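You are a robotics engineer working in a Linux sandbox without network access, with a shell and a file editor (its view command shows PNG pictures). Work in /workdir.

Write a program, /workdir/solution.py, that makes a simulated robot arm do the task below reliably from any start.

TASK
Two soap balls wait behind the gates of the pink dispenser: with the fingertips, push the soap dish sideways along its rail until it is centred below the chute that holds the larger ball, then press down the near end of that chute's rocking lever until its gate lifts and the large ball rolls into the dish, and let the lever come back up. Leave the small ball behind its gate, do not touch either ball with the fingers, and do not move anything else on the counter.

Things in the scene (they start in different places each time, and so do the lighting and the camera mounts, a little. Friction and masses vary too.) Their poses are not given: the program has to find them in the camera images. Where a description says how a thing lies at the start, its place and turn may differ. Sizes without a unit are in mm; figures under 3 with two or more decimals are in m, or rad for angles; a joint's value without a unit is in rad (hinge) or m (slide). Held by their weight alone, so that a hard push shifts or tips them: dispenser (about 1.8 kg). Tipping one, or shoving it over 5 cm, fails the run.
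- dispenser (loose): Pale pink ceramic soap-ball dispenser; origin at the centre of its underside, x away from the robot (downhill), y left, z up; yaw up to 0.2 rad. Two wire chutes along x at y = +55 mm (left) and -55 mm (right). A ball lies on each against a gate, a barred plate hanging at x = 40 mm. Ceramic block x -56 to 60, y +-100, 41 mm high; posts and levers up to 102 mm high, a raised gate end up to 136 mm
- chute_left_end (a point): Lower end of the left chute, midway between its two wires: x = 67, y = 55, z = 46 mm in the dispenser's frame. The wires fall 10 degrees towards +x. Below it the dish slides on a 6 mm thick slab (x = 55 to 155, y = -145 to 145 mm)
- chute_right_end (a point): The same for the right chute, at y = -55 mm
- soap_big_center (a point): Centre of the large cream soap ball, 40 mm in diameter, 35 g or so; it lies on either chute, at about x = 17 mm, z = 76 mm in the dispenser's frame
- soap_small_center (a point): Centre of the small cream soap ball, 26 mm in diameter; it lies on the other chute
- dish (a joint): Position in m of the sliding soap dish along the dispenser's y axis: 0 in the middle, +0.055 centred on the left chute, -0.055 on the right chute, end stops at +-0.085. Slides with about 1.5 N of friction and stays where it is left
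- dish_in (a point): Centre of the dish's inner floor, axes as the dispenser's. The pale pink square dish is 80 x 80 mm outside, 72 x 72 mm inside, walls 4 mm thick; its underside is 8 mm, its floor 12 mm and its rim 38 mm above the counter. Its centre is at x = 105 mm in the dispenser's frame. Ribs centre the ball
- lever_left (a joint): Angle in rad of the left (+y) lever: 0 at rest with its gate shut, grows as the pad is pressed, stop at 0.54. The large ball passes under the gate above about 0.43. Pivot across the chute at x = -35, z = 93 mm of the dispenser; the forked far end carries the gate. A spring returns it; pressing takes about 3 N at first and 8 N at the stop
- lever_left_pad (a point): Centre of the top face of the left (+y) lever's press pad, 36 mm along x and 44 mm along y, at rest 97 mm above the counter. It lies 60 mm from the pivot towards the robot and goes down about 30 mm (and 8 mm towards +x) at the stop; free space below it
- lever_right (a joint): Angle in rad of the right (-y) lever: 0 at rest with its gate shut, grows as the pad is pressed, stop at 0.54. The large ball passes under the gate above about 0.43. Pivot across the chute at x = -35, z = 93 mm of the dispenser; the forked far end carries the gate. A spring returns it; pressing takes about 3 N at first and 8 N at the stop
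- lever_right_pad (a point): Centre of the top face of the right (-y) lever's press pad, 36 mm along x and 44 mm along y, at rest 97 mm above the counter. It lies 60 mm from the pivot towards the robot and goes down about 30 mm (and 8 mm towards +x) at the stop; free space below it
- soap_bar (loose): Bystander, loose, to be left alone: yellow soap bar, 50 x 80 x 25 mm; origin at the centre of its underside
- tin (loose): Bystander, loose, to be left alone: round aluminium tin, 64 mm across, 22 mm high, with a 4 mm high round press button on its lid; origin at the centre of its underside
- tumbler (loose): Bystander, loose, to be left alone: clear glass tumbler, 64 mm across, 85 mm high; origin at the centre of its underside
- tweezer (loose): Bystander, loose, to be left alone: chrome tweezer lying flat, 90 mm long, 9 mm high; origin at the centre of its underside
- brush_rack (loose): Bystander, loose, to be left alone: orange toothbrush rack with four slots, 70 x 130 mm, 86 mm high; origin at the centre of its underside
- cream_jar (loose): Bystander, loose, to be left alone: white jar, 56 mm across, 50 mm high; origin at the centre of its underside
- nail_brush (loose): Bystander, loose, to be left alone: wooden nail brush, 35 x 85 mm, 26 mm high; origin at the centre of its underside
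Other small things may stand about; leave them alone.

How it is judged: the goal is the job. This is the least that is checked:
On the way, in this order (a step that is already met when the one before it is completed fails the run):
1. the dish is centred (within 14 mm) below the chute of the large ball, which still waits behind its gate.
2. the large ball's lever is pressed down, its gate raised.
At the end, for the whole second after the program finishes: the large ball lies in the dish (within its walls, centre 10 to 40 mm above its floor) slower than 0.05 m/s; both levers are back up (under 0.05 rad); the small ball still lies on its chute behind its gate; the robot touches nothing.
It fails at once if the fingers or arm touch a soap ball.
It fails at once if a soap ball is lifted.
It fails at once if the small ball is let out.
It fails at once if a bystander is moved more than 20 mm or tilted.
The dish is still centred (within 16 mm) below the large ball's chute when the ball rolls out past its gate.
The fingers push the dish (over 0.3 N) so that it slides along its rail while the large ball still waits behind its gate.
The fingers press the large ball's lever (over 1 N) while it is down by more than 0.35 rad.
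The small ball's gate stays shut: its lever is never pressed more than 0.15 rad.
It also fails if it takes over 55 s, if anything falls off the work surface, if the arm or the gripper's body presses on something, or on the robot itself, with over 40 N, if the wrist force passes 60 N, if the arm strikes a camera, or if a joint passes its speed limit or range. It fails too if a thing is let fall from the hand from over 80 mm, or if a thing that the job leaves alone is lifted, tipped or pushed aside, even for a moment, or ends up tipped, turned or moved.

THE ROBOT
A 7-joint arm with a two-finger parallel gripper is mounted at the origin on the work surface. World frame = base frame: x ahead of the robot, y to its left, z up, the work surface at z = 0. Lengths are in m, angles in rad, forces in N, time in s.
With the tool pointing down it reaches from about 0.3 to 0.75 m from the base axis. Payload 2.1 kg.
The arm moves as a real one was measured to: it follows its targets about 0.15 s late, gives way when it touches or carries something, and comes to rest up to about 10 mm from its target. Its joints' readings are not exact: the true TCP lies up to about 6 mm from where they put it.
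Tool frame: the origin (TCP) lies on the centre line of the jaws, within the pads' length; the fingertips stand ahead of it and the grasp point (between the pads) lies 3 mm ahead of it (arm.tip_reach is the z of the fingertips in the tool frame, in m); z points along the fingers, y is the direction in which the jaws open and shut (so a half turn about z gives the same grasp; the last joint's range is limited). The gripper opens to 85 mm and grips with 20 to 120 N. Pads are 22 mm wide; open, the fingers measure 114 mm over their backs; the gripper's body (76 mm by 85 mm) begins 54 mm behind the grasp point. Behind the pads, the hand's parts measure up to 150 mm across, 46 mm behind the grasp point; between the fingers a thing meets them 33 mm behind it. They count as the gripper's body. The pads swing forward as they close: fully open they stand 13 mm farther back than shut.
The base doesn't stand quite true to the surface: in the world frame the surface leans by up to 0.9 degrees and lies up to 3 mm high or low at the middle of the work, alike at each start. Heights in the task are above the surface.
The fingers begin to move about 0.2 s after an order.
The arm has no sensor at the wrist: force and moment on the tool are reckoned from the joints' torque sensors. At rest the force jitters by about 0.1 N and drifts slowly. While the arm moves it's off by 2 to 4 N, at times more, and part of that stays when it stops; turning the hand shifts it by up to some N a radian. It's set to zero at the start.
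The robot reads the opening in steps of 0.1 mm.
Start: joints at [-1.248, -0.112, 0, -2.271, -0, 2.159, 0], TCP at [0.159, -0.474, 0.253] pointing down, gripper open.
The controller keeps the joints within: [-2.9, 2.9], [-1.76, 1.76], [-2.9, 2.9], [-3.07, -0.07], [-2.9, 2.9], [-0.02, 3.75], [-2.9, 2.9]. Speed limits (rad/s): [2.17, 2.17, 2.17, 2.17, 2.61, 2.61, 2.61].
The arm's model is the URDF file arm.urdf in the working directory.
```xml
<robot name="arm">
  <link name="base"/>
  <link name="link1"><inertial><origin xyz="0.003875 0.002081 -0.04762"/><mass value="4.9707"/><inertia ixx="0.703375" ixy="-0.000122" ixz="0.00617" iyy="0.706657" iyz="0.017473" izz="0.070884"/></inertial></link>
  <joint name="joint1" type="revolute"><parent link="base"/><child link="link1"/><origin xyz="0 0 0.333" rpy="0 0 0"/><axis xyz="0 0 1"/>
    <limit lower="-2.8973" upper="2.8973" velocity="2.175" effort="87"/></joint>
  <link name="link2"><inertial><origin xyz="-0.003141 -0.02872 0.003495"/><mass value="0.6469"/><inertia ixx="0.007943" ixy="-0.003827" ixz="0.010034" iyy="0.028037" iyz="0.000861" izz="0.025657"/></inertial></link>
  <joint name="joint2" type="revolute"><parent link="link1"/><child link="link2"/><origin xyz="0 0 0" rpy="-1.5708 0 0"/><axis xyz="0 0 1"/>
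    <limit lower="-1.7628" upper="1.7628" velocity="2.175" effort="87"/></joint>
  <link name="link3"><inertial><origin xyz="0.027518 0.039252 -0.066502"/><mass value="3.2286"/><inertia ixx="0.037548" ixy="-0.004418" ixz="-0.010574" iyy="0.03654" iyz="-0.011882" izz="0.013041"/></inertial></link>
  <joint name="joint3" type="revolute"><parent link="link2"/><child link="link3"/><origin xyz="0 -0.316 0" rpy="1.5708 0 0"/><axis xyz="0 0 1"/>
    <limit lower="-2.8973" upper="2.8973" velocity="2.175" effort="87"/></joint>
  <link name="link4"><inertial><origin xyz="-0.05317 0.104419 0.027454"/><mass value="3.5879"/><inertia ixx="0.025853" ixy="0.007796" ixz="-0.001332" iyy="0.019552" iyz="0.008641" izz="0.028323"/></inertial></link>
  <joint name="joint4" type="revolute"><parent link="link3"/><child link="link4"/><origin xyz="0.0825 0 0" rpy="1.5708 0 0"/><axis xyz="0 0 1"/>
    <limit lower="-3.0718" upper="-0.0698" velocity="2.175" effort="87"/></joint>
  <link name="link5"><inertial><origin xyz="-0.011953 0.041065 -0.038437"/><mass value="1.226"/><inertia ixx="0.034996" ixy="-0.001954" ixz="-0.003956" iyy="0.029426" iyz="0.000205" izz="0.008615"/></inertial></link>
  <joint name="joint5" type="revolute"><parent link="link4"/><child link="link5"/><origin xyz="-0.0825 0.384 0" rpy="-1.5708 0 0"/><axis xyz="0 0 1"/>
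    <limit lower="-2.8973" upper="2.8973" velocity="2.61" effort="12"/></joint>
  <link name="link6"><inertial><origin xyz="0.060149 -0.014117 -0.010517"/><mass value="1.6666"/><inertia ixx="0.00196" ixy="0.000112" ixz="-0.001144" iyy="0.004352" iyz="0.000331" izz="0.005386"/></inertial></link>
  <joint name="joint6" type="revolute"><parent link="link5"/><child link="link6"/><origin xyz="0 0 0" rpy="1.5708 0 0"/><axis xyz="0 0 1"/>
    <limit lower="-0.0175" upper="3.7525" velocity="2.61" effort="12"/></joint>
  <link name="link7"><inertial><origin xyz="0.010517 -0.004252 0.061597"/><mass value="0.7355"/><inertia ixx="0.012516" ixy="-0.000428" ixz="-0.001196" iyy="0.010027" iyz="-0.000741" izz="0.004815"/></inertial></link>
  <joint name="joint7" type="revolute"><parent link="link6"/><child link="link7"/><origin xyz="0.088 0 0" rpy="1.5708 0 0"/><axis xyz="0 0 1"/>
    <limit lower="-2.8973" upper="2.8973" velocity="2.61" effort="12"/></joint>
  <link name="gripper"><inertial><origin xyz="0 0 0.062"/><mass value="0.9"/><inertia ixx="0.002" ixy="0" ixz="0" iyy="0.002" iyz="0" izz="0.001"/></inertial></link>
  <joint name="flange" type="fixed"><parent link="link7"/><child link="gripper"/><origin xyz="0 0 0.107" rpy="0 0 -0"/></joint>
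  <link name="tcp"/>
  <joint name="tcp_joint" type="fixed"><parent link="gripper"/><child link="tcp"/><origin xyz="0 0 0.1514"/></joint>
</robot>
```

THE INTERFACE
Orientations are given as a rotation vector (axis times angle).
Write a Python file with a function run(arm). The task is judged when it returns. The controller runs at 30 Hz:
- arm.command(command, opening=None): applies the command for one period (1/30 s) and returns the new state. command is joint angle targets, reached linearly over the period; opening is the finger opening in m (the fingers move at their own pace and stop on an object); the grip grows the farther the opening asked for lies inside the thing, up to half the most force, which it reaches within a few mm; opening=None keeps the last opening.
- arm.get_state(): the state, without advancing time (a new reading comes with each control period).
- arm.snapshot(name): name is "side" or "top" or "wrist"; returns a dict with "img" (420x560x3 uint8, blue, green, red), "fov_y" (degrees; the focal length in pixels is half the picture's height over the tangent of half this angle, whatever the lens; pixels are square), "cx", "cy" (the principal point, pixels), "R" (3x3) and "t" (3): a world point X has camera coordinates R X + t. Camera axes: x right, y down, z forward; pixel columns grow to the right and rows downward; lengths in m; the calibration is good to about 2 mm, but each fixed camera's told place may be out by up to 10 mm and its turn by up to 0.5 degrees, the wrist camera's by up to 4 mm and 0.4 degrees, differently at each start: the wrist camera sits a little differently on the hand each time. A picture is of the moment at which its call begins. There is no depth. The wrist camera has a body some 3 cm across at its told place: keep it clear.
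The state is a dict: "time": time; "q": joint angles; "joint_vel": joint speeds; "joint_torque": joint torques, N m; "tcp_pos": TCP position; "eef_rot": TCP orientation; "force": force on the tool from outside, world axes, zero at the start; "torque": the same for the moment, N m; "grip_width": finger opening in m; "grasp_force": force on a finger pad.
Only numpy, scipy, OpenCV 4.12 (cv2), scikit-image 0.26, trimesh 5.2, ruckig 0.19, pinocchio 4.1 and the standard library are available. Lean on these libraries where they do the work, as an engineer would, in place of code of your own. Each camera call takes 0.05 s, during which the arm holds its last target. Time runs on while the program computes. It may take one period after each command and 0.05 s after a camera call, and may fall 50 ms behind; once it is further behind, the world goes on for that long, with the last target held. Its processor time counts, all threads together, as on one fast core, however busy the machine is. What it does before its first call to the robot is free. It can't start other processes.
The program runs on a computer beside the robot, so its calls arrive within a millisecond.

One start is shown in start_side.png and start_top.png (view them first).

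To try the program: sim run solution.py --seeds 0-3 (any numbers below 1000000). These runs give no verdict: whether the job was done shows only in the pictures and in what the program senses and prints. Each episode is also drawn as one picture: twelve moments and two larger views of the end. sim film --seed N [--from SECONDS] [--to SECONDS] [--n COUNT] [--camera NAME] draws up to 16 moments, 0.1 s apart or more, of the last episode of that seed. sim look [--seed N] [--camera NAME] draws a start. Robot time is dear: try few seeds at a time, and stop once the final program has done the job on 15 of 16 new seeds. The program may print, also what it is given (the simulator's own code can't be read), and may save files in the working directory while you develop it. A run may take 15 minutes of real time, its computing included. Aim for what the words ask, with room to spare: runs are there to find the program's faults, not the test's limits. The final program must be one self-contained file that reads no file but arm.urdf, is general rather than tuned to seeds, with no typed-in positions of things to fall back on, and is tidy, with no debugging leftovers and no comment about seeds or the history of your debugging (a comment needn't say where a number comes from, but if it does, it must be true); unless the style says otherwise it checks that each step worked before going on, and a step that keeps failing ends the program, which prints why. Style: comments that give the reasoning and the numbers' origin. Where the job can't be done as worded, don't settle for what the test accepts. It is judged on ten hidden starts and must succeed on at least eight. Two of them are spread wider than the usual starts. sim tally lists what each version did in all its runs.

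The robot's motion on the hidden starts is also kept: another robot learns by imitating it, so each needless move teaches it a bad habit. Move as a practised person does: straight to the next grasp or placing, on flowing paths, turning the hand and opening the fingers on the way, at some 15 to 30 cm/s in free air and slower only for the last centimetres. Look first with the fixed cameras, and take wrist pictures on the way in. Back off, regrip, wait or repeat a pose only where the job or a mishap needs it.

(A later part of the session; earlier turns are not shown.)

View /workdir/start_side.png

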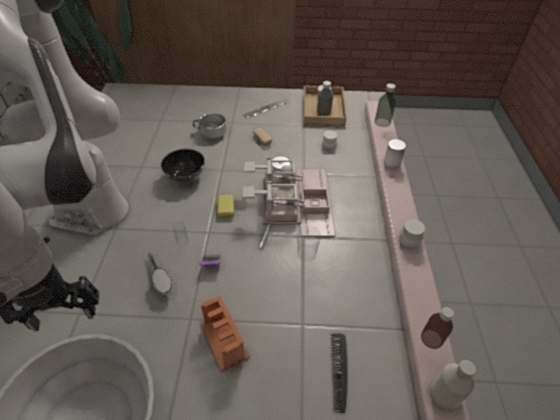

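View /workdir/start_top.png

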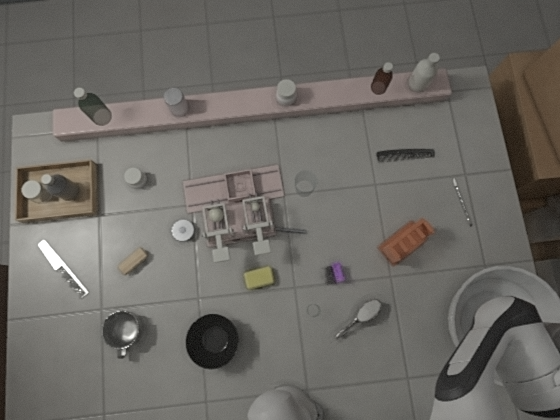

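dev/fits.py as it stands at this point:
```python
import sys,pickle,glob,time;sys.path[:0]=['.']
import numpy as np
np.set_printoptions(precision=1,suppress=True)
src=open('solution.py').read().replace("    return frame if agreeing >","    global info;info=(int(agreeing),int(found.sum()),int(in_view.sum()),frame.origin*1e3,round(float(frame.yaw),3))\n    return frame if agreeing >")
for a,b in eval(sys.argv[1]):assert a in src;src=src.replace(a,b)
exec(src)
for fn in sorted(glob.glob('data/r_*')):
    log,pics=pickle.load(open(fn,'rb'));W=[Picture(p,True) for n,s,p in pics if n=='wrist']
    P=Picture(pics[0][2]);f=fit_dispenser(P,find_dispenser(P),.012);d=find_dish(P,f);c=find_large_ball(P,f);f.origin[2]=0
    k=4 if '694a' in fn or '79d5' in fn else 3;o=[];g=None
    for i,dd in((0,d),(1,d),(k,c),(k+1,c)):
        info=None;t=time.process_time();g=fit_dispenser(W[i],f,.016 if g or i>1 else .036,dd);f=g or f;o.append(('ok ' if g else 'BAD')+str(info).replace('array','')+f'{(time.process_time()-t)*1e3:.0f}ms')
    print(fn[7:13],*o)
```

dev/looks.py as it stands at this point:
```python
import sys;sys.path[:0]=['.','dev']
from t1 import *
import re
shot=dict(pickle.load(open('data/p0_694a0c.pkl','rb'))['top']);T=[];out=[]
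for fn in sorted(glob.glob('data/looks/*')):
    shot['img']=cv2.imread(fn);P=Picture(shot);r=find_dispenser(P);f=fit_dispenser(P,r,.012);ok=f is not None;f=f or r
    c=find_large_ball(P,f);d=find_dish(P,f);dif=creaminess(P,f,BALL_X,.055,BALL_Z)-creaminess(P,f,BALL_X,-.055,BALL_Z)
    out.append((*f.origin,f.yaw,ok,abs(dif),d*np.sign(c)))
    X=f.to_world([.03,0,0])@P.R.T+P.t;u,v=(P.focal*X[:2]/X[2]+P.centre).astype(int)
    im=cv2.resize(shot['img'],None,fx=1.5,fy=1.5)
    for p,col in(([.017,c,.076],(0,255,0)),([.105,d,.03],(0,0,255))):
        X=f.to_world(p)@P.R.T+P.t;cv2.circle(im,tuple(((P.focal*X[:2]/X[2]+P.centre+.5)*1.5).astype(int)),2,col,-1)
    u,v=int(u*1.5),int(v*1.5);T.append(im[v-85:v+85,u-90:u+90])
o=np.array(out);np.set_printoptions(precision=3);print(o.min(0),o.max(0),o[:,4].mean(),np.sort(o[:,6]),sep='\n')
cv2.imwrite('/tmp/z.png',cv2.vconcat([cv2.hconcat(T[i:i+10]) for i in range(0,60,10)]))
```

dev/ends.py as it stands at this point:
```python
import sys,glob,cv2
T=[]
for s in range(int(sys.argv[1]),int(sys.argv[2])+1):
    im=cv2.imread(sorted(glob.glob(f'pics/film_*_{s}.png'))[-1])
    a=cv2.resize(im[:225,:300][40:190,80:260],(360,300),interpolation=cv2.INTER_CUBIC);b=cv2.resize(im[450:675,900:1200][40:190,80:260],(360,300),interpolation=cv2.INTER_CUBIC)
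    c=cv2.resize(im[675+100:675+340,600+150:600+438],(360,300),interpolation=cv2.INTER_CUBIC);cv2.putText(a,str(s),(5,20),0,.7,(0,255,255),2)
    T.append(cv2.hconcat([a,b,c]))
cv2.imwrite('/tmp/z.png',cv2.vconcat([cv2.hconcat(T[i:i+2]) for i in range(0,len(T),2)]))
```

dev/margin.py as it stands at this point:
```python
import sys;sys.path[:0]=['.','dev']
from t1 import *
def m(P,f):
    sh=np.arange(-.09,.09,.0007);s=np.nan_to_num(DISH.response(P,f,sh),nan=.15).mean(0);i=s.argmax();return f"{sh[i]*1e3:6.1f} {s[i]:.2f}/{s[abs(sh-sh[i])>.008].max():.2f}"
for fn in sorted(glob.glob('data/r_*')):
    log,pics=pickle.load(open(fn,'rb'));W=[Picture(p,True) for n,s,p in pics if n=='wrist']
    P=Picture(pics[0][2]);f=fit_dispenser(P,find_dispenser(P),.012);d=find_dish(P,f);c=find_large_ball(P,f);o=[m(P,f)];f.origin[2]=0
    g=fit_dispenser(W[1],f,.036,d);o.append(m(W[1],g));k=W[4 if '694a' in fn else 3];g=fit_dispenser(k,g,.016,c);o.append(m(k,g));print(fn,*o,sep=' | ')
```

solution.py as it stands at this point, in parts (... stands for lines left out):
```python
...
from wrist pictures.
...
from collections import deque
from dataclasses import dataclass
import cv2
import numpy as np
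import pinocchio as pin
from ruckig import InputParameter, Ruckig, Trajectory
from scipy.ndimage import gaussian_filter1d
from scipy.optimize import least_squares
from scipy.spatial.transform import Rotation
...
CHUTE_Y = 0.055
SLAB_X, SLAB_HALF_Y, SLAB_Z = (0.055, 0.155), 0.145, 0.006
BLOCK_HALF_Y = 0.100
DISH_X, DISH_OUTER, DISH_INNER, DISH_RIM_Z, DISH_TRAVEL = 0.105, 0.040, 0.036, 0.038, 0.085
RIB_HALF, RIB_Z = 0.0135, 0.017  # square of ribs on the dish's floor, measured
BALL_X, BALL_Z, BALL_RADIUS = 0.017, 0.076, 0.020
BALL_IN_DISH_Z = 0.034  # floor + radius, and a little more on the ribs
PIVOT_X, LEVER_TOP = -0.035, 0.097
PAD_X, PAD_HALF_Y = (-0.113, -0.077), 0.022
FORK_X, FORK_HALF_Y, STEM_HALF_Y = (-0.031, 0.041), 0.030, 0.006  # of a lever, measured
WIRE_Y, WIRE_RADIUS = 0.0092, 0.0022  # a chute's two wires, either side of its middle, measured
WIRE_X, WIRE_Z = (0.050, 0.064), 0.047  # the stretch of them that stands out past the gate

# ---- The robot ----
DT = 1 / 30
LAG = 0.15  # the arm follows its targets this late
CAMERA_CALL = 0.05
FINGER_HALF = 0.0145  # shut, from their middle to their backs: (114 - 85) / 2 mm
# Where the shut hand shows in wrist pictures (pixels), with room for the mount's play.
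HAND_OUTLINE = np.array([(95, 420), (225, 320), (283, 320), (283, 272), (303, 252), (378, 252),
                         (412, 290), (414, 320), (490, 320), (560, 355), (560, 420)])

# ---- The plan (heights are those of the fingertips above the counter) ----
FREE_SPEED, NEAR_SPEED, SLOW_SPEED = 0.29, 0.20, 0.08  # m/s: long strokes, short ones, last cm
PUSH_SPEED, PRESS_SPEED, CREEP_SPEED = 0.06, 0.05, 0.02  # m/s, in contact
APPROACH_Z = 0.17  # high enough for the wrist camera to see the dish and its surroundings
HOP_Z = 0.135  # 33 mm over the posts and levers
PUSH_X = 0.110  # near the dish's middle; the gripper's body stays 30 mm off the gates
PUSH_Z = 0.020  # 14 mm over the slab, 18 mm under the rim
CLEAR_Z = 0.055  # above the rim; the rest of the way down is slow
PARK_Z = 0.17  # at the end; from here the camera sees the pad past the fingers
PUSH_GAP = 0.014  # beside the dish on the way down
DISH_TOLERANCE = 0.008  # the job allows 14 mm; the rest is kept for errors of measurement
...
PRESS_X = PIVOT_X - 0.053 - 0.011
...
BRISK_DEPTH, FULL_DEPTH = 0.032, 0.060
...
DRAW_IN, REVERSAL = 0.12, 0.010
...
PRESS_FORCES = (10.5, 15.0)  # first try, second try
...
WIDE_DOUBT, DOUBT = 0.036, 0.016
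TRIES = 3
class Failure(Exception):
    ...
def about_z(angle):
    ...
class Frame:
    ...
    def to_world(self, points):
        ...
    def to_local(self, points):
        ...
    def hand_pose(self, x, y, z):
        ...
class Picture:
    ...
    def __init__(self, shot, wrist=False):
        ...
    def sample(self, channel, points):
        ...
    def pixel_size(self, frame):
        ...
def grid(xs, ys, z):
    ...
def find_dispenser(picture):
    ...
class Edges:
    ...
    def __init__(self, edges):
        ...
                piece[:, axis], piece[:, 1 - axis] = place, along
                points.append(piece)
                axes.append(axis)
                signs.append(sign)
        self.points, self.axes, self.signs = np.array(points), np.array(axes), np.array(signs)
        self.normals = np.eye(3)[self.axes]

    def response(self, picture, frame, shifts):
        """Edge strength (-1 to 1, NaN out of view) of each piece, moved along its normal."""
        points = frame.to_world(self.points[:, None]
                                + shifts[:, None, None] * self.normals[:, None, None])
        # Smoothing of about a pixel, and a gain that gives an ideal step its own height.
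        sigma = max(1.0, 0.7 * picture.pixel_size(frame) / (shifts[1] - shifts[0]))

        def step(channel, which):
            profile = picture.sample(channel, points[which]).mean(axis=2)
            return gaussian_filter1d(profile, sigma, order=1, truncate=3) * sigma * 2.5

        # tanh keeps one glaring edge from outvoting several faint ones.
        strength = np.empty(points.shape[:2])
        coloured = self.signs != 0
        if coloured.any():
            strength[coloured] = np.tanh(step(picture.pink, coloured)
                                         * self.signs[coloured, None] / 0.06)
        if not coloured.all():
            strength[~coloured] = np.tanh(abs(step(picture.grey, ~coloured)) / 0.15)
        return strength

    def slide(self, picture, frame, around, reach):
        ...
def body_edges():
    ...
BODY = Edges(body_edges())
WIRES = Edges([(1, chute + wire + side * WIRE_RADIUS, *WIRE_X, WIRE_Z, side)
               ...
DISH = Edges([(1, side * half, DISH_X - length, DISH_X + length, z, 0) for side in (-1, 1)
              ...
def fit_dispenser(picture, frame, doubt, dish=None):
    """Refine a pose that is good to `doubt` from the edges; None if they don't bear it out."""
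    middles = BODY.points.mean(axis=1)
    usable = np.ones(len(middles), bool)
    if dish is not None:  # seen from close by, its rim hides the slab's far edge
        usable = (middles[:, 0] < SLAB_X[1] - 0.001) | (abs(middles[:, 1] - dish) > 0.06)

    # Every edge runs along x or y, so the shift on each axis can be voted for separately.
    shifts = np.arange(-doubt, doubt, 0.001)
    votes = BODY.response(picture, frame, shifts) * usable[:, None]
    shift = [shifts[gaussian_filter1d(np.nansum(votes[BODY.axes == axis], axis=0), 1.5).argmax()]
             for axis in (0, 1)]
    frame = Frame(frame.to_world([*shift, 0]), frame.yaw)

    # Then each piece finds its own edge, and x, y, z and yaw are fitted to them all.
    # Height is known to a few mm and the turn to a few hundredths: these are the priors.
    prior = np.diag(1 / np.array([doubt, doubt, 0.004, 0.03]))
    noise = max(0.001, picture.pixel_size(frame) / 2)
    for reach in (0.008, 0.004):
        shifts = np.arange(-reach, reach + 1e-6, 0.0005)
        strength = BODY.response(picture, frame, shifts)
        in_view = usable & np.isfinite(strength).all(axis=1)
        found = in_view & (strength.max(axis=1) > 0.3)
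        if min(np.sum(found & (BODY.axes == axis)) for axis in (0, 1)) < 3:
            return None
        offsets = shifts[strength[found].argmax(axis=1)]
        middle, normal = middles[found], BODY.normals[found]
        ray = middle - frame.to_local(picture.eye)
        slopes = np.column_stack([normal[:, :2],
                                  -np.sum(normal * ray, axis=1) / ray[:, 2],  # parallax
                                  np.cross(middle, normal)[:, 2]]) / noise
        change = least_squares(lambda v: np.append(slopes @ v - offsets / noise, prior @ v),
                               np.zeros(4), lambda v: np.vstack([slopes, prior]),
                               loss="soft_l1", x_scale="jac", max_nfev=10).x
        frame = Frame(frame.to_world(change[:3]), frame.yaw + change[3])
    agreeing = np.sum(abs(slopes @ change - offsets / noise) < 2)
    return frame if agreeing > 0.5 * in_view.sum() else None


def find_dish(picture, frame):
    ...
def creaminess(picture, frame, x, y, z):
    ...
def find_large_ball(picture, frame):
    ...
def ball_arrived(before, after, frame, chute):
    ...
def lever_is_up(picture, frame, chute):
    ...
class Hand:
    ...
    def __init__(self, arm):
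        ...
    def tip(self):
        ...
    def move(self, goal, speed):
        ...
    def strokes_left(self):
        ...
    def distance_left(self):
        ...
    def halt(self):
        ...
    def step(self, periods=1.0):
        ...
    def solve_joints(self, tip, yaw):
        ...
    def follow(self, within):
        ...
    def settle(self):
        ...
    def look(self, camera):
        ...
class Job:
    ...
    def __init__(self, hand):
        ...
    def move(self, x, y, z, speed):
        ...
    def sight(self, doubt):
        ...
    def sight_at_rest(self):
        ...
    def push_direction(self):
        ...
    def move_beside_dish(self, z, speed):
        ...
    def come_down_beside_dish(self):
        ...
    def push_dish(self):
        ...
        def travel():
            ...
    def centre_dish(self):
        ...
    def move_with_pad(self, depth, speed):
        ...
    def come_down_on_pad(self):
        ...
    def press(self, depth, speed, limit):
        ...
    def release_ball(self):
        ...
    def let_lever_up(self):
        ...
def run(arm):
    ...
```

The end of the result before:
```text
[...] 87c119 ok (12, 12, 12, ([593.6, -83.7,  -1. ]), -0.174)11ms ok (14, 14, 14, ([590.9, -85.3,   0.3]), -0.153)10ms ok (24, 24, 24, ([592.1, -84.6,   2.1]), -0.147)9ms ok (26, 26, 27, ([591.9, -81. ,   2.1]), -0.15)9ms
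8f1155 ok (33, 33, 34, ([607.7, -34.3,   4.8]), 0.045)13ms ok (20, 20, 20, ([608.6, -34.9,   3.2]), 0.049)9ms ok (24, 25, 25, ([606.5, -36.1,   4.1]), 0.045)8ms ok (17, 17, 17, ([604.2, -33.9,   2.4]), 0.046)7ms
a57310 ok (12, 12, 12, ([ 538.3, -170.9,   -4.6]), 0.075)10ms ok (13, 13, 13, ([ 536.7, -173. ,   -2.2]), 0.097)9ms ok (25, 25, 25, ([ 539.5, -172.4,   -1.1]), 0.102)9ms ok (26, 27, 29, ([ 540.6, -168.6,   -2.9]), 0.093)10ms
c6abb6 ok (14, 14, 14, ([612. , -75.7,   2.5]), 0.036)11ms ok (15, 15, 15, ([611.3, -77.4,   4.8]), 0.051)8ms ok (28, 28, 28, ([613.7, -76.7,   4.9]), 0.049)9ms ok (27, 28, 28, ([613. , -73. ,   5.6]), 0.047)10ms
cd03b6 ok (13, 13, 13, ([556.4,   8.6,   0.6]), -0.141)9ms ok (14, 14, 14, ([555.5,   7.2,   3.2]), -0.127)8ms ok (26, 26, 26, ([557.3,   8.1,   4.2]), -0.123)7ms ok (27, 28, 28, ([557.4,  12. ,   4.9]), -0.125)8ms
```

```bash
cd /workdir; python3 - <<'E'
s=open('solution.py').read()
def rep(a,b):
    global s
    assert s.count(a)==1,(a,s.count(a));s=s.replace(a,b)
rep("def response(self, picture, frame, shifts):","def response(self, picture, frame, shifts, blur=0.0007):")
rep('''        # Smoothing of about a pixel, and a gain that gives an ideal step its own height.
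        sigma = max(1.0, 0.7 * picture.pixel_size(frame) / (shifts[1] - shifts[0]))''','''        # Smoothing over `blur` or about a pixel, and a gain that gives a step its own height.
        sigma = max(blur, 0.7 * picture.pixel_size(frame)) / (shifts[1] - shifts[0])''')
rep("votes = BODY.response(picture, frame, shifts) *","votes = BODY.response(picture, frame, shifts, MOTION_BLUR) *")
rep("strength = BODY.response(picture, frame, shifts)\n","strength = BODY.response(picture, frame, shifts, MOTION_BLUR)\n")
rep("noise = max(0.001, picture","noise = max(MOTION_BLUR, picture")
rep("for reach in (0.008, 0.004):","for reach in (0.008, 0.006, 0.004):")
rep("CAMERA_CALL = 0.05\n","CAMERA_CALL = 0.05\nMOTION_BLUR = 0.0013  # sigma of the edge filter that suits wrist pictures taken at speed\n")
open('solution.py','w').write(s)
E
awk 'length>100' solution.py; OMP_NUM_THREADS=1 python3 dev/fits.py "[]" | grep -c BAD; sed -i "s/4 if '694a' in fn else 3/4 if '694a' in fn or '79d5' in fn else 3/" dev/margin.py; python3 dev/margin.py; python3 dev/looks.py | head -3; sim run solution.py --seeds 4000-4007 | grep -v -e drawn -e printed; python3 dev/ends.py 4000 4007
```

View /tmp/z.png

```text
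0
data/r_24bbee.pkl |  -24.9 0.70/0.39 |  -21.4 0.93/0.45 |  -53.6 0.91/0.42
data/r_50e9aa.pkl |  -15.8 0.79/0.51 |  -11.6 0.87/0.60 |  -52.9 0.89/0.42
data/r_6877eb.pkl |  -14.4 0.87/0.57 |  -12.3 0.87/0.52 |   57.7 0.74/0.55
data/r_694a0c.pkl |  -24.2 0.47/0.29 |  -24.2 0.90/0.59 |  -54.3 0.76/0.50
data/r_6e3175.pkl |    1.0 0.55/0.48 |    2.4 0.73/0.40 |   54.9 0.71/0.35
data/r_79d580.pkl |  -24.2 0.82/0.52 |  -21.4 0.84/0.56 |  -53.6 0.88/0.43
data/r_87c119.pkl |  -17.2 0.84/0.46 |  -16.5 0.87/0.45 |   54.9 0.75/0.42
data/r_8f1155.pkl |   14.3 0.35/0.21 |    8.7 0.82/0.56 |  -55.7 0.81/0.56
data/r_a57310.pkl |  -24.2 0.80/0.44 |  -23.5 0.76/0.47 |   57.7 0.79/0.50
data/r_c6abb6.pkl |   -1.1 0.80/0.39 |    1.0 0.84/0.42 |   57.0 0.77/0.38
data/r_cd03b6.pkl |  -26.3 0.88/0.69 |  -22.1 0.87/0.53 |   55.6 0.77/0.54
[ 0.499 -0.187 -0.021 -0.209  1.     0.034 -0.026]
[0.611 0.173 0.043 0.28  1.    0.058 0.025]
1.0
seed 4000: ran (12.05 s)
  peaks (forces smoothed over 0.04 s; joint_speed as a share of its limit): {'wrist_N': 15.71, 'joint_speed': 0.46}
    Done: the dish is 0 mm off the chute's middle, the large ball lies in it and the lever is up.
seed 4001: ran (12.12 s)
  peaks (forces smoothed over 0.04 s; joint_speed as a share of its limit): {'wrist_N': 15.43, 'joint_speed': 0.58}
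    Done: the dish is 1 mm off the chute's middle, the large ball lies in it and the lever is up.
seed 4002: ran (11.78 s)
  peaks (forces smoothed over 0.04 s; joint_speed as a share of its limit): {'wrist_N': 15.87, 'joint_speed': 0.44}
    Done: the dish is 5 mm off the chute's middle, the large ball lies in it and the lever is up.
seed 4003: ran (11.75 s)
  peaks (forces smoothed over 0.04 s; joint_speed as a share of its limit): {'wrist_N': 14.48, 'joint_speed': 0.47}
    Done: the dish is 0 mm off the chute's middle, the large ball lies in it and the lever is up.
seed 4004: ran (12.75 s)
  peaks (forces smoothed over 0.04 s; joint_speed as a share of its limit): {'wrist_N': 15.92, 'joint_speed': 0.55}
    Done: the dish is 1 mm off the chute's middle, the large ball lies in it and the lever is up.
seed 4005: ran (12.62 s)
  peaks (forces smoothed over 0.04 s; joint_speed as a share of its limit): {'wrist_N': 14.97, 'joint_speed': 0.57}
    Done: the dish is 2 mm off the chute's middle, the large ball lies in it and the lever is up.
seed 4006: ran (12.48 s)
  peaks (forces smoothed over 0.04 s; joint_speed as a share of its limit): {'wrist_N': 15.58, 'joint_speed': 0.54}
    Done: the dish is 2 mm off the chute's middle, the large ball lies in it and the lever is up.
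seed 4007: ran (11.52 s)
  peaks (forces smoothed over 0.04 s; joint_speed as a share of its limit): {'wrist_N': 15.55, 'joint_speed': 0.5}
    Done: the dish is 1 mm off the chute's middle, the large ball lies in it and the lever is up.
8 run
```

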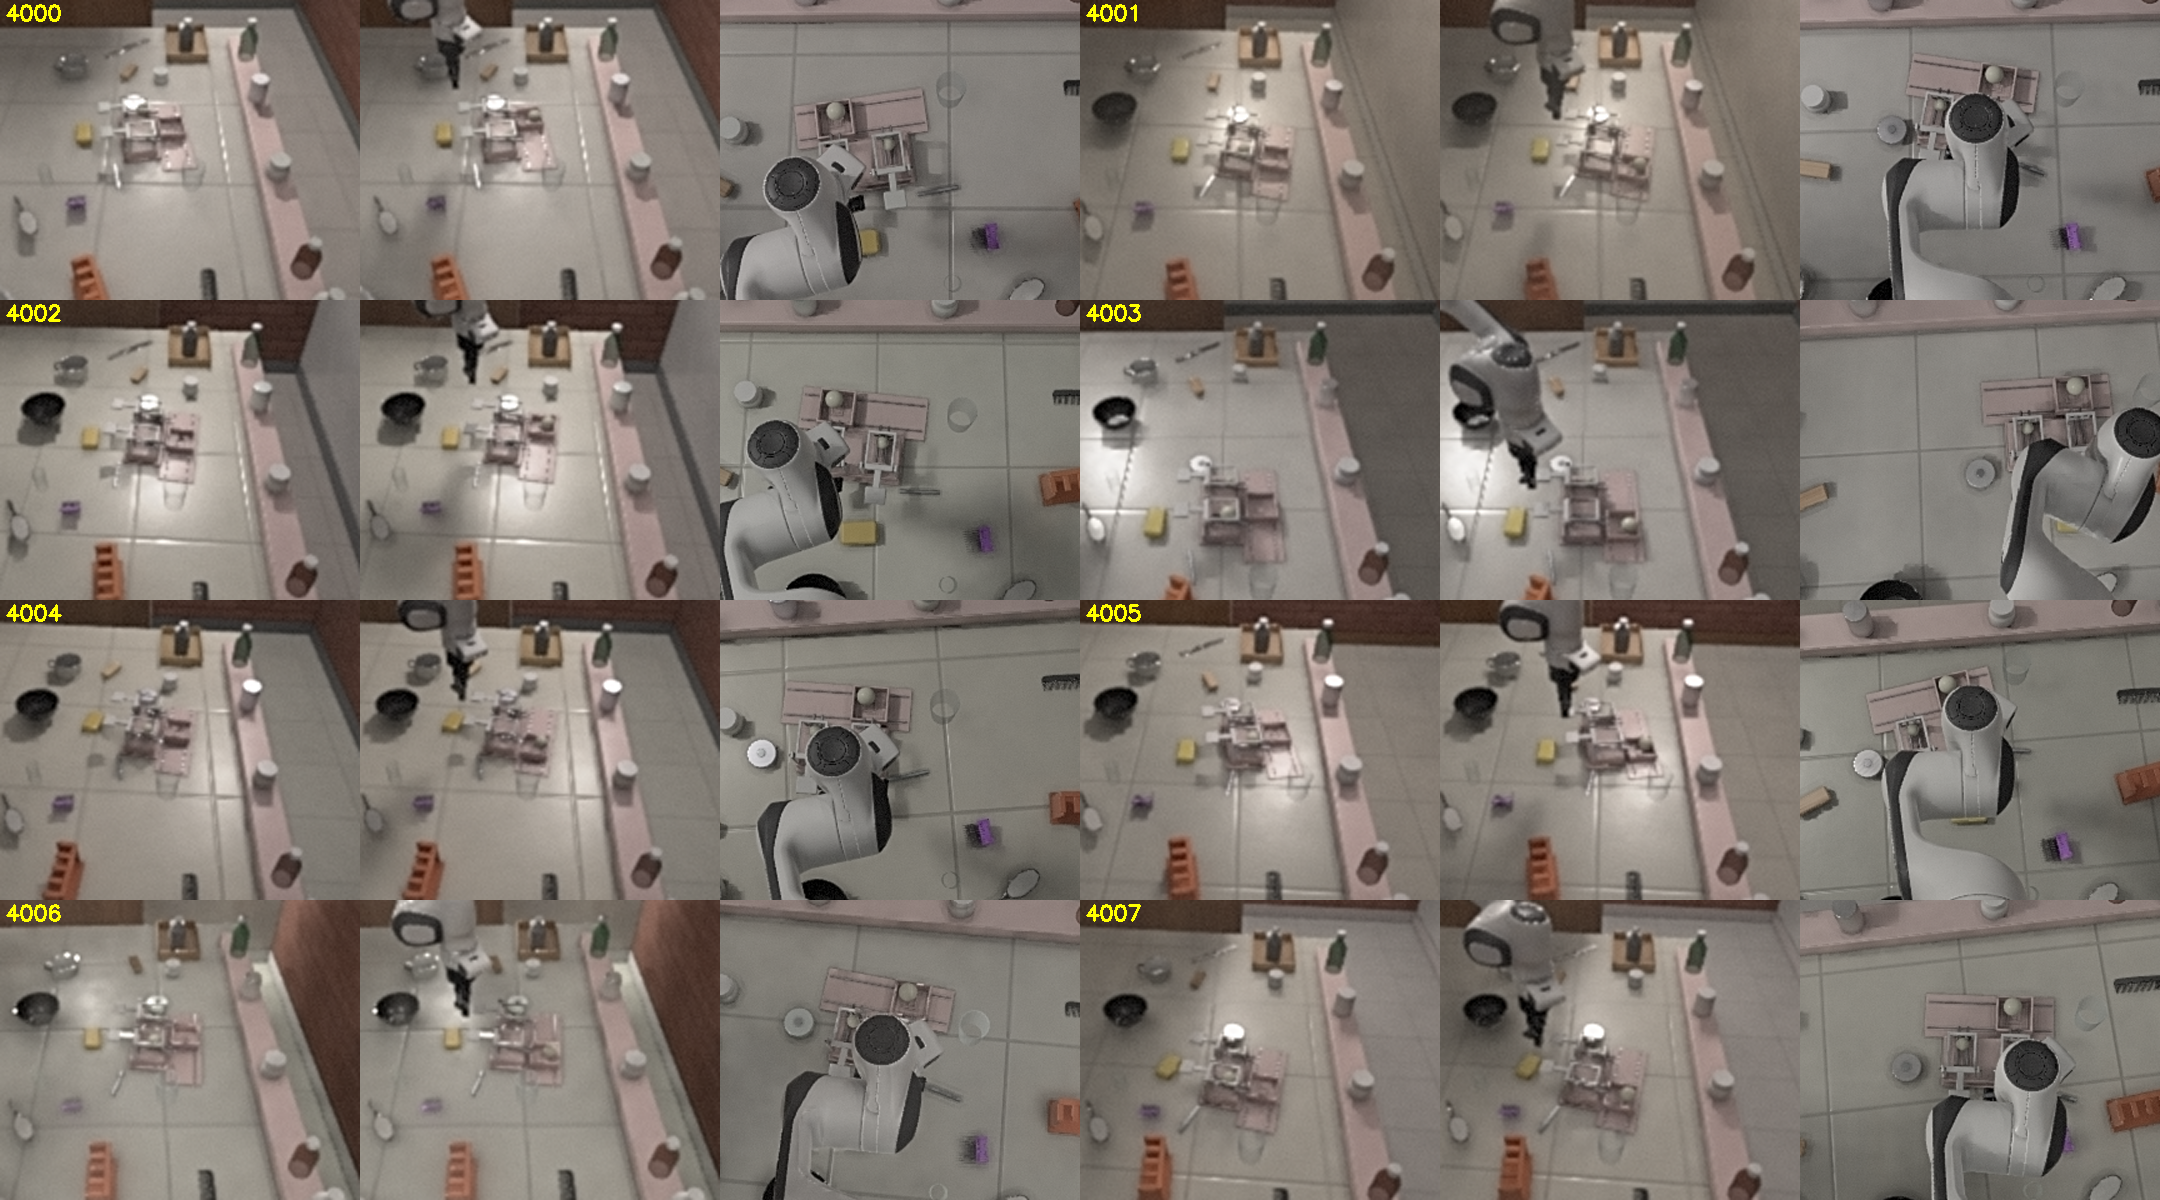

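```bash
cd /workdir; sim run solution.py --seeds 4008-4015 | grep -v -e drawn -e printed; python3 dev/ends.py 4008 4015; sim film --seed 4000 --from 9.6 --to 12.0 --n 16 --camera top; sim tally | tail -8
```

View /tmp/z.png

```text
seed 4008: ran (11.92 s)
  peaks (forces smoothed over 0.04 s; joint_speed as a share of its limit): {'wrist_N': 15.48, 'joint_speed': 0.46}
    Done: the dish is 2 mm off the chute's middle, the large ball lies in it and the lever is up.
seed 4009: ran (11.75 s)
  peaks (forces smoothed over 0.04 s; joint_speed as a share of its limit): {'wrist_N': 15.75, 'joint_speed': 0.48}
    Done: the dish is 0 mm off the chute's middle, the large ball lies in it and the lever is up.
seed 4010: ran (12.18 s)
  peaks (forces smoothed over 0.04 s; joint_speed as a share of its limit): {'wrist_N': 14.42, 'joint_speed': 0.49}
    Done: the dish is 0 mm off the chute's middle, the large ball lies in it and the lever is up.
seed 4011: ran (12.72 s)
  peaks (forces smoothed over 0.04 s; joint_speed as a share of its limit): {'wrist_N': 14.59, 'joint_speed': 0.55}
    Done: the dish is 3 mm off the chute's middle, the large ball lies in it and the lever is up.
seed 4012: ran (12.12 s)
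  peaks (forces smoothed over 0.04 s; joint_speed as a share of its limit): {'wrist_N': 14.44, 'joint_speed': 0.51}
    Done: the dish is 1 mm off the chute's middle, the large ball lies in it and the lever is up.
seed 4013: ran (12.35 s)
  peaks (forces smoothed over 0.04 s; joint_speed as a share of its limit): {'wrist_N': 14.1, 'joint_speed': 0.54}
    Done: the dish is 4 mm off the chute's middle, the large ball lies in it and the lever is up.
seed 4014: ran (11.78 s)
  peaks (forces smoothed over 0.04 s; joint_speed as a share of its limit): {'wrist_N': 15.77, 'joint_speed': 0.48}
    Done: the dish is 1 mm off the chute's middle, the large ball lies in it and the lever is up.
seed 4015: ran (11.98 s)
  peaks (forces smoothed over 0.04 s; joint_speed as a share of its limit): {'wrist_N': 15.6, 'joint_speed': 0.5}
    Done: the dish is 1 mm off the chute's middle, the large ball lies in it and the lever is up.
8 run
picture: /workdir/pics/part_2_4000.png
version 6, dev/fault.py: 1 runs, on seeds 5; peak wrist force 16 N, highest fall 37 mm, largest shift of a thing to be left alone 0 mm
version 7, dev/rec.py: 4 runs, on seeds 1,5,114,157; peak wrist force 16 N, highest fall 47 mm, largest shift of a thing to be left alone 0 mm
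version 8, dev/rec.py: 1 runs, on seeds 157; peak wrist force 17 N, highest fall 31 mm, largest shift of a thing to be left alone 0 mm
version 9, solution.py: 8 runs, on seeds 2000-2007; peak wrist force 21 N, highest fall 46 mm, largest shift of a thing to be left alone 0 mm
version 10, dev/rec.py: 1 runs, on seeds 2002; peak wrist force 21 N, highest fall 31 mm, largest shift of a thing to be left alone 0 mm
version 11, solution.py: 8 runs, on seeds 3000-3007; peak wrist force 15 N, highest fall 43 mm, largest shift of a thing to be left alone 0 mm
version 12, dev/rec.py: 1 runs, on seeds 3004; peak wrist force 15 N, highest fall 32 mm, largest shift of a thing to be left alone 0 mm
version 13, solution.py as it stands: 16 runs, on seeds 4000-4015; peak wrist force 16 N, highest fall 46 mm, largest shift of a thing to be left alone 0 mm
```

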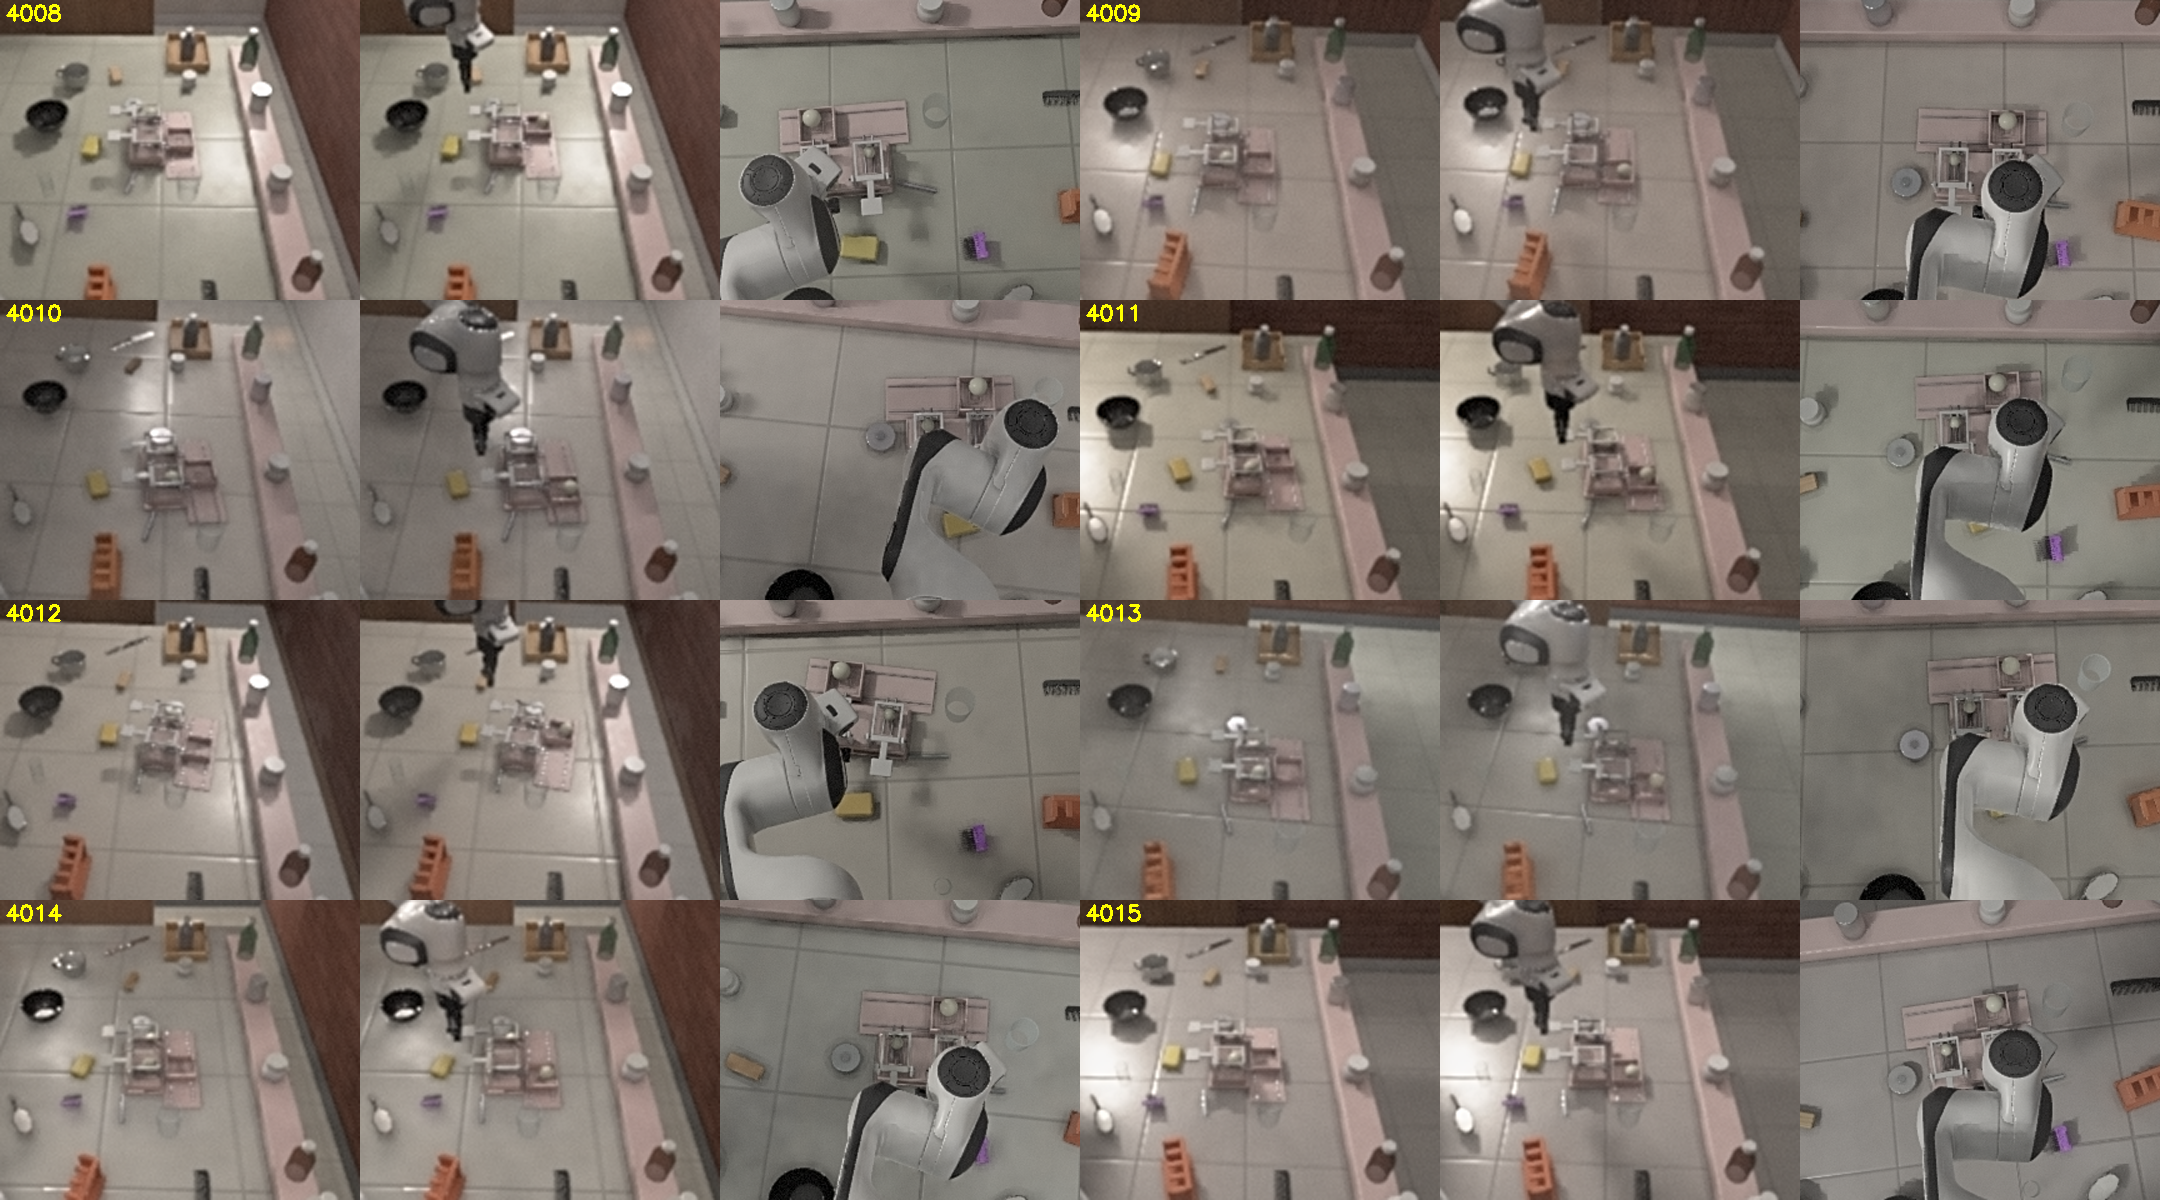

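```bash
cd /workdir; sim film --seed 4008 --from 9.5 --to 11.9 --n 16 --camera top; python3 -c "
import cv2,glob
R=[]
for s,(x,y) in((4000,(132,80)),(4008,(120,85))):
    im=cv2.imread(sorted(glob.glob(f'pics/part_*_{s}.png'))[-1]);h,w=im.shape[0]//4,im.shape[1]//4
    T=[cv2.resize(im[r*h:(r+1)*h,c*w:(c+1)*w][y-20:y+20,x-20:x+20],None,fx=5,fy=5,interpolation=cv2.INTER_CUBIC) for r in range(4) for c in range(4)]
    R+=[cv2.hconcat(T[:8]),cv2.hconcat(T[8:])]
cv2.imwrite('/tmp/z.png',cv2.vconcat(R))"; grep -n -i -e seed -e DBG -e "print(" solution.py
```

View /tmp/z.png

```text
picture: /workdir/pics/part_3_4008.png
628:        print(f"Done: the dish is {abs(job.dish - job.chute) * 1000:.0f} mm off the chute's middle,"
631:        print(f"Stopped: {failure}.")
```

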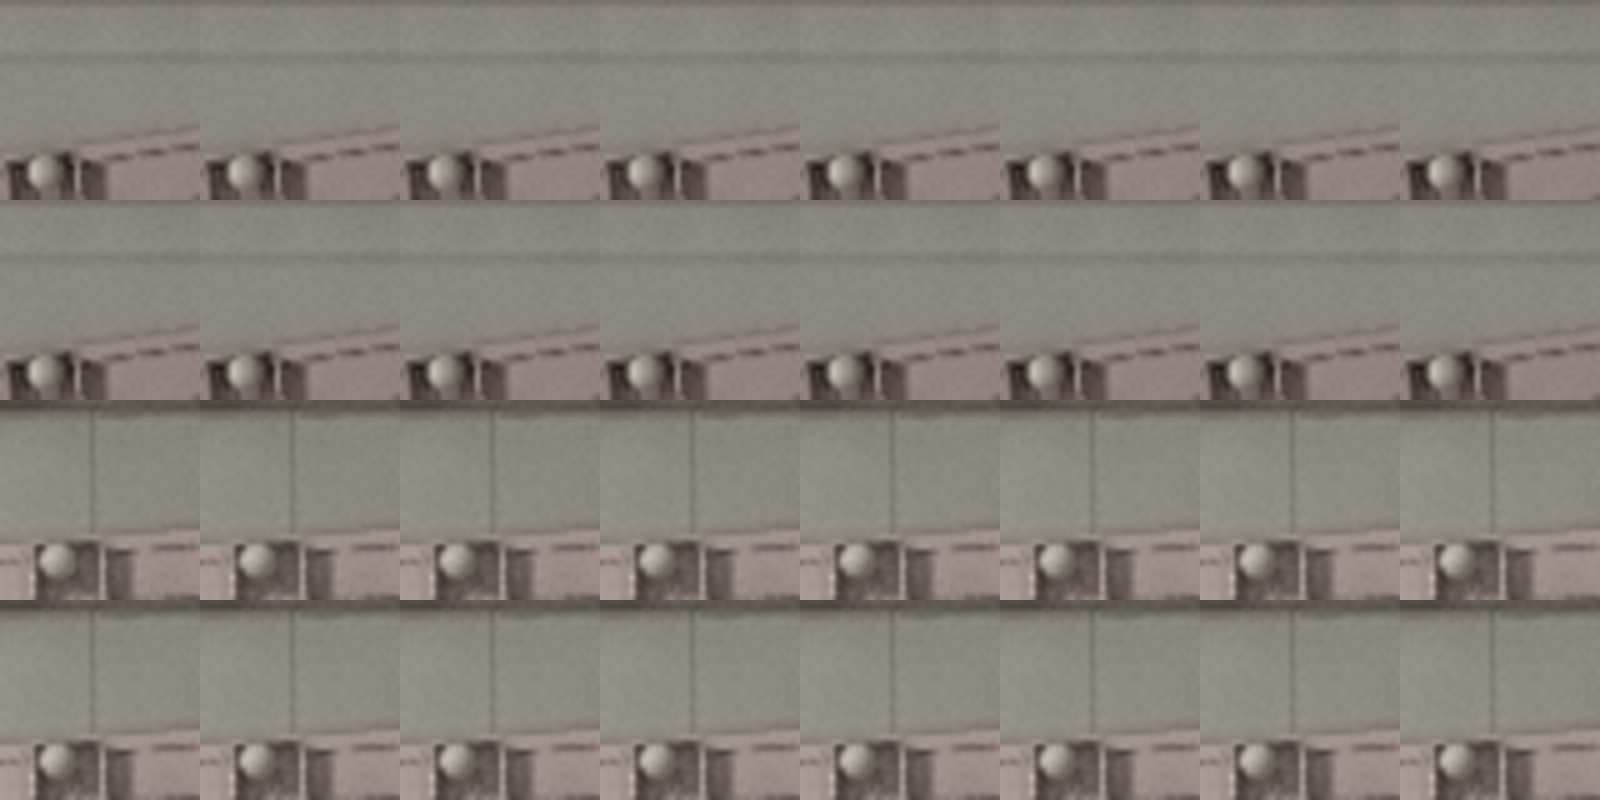

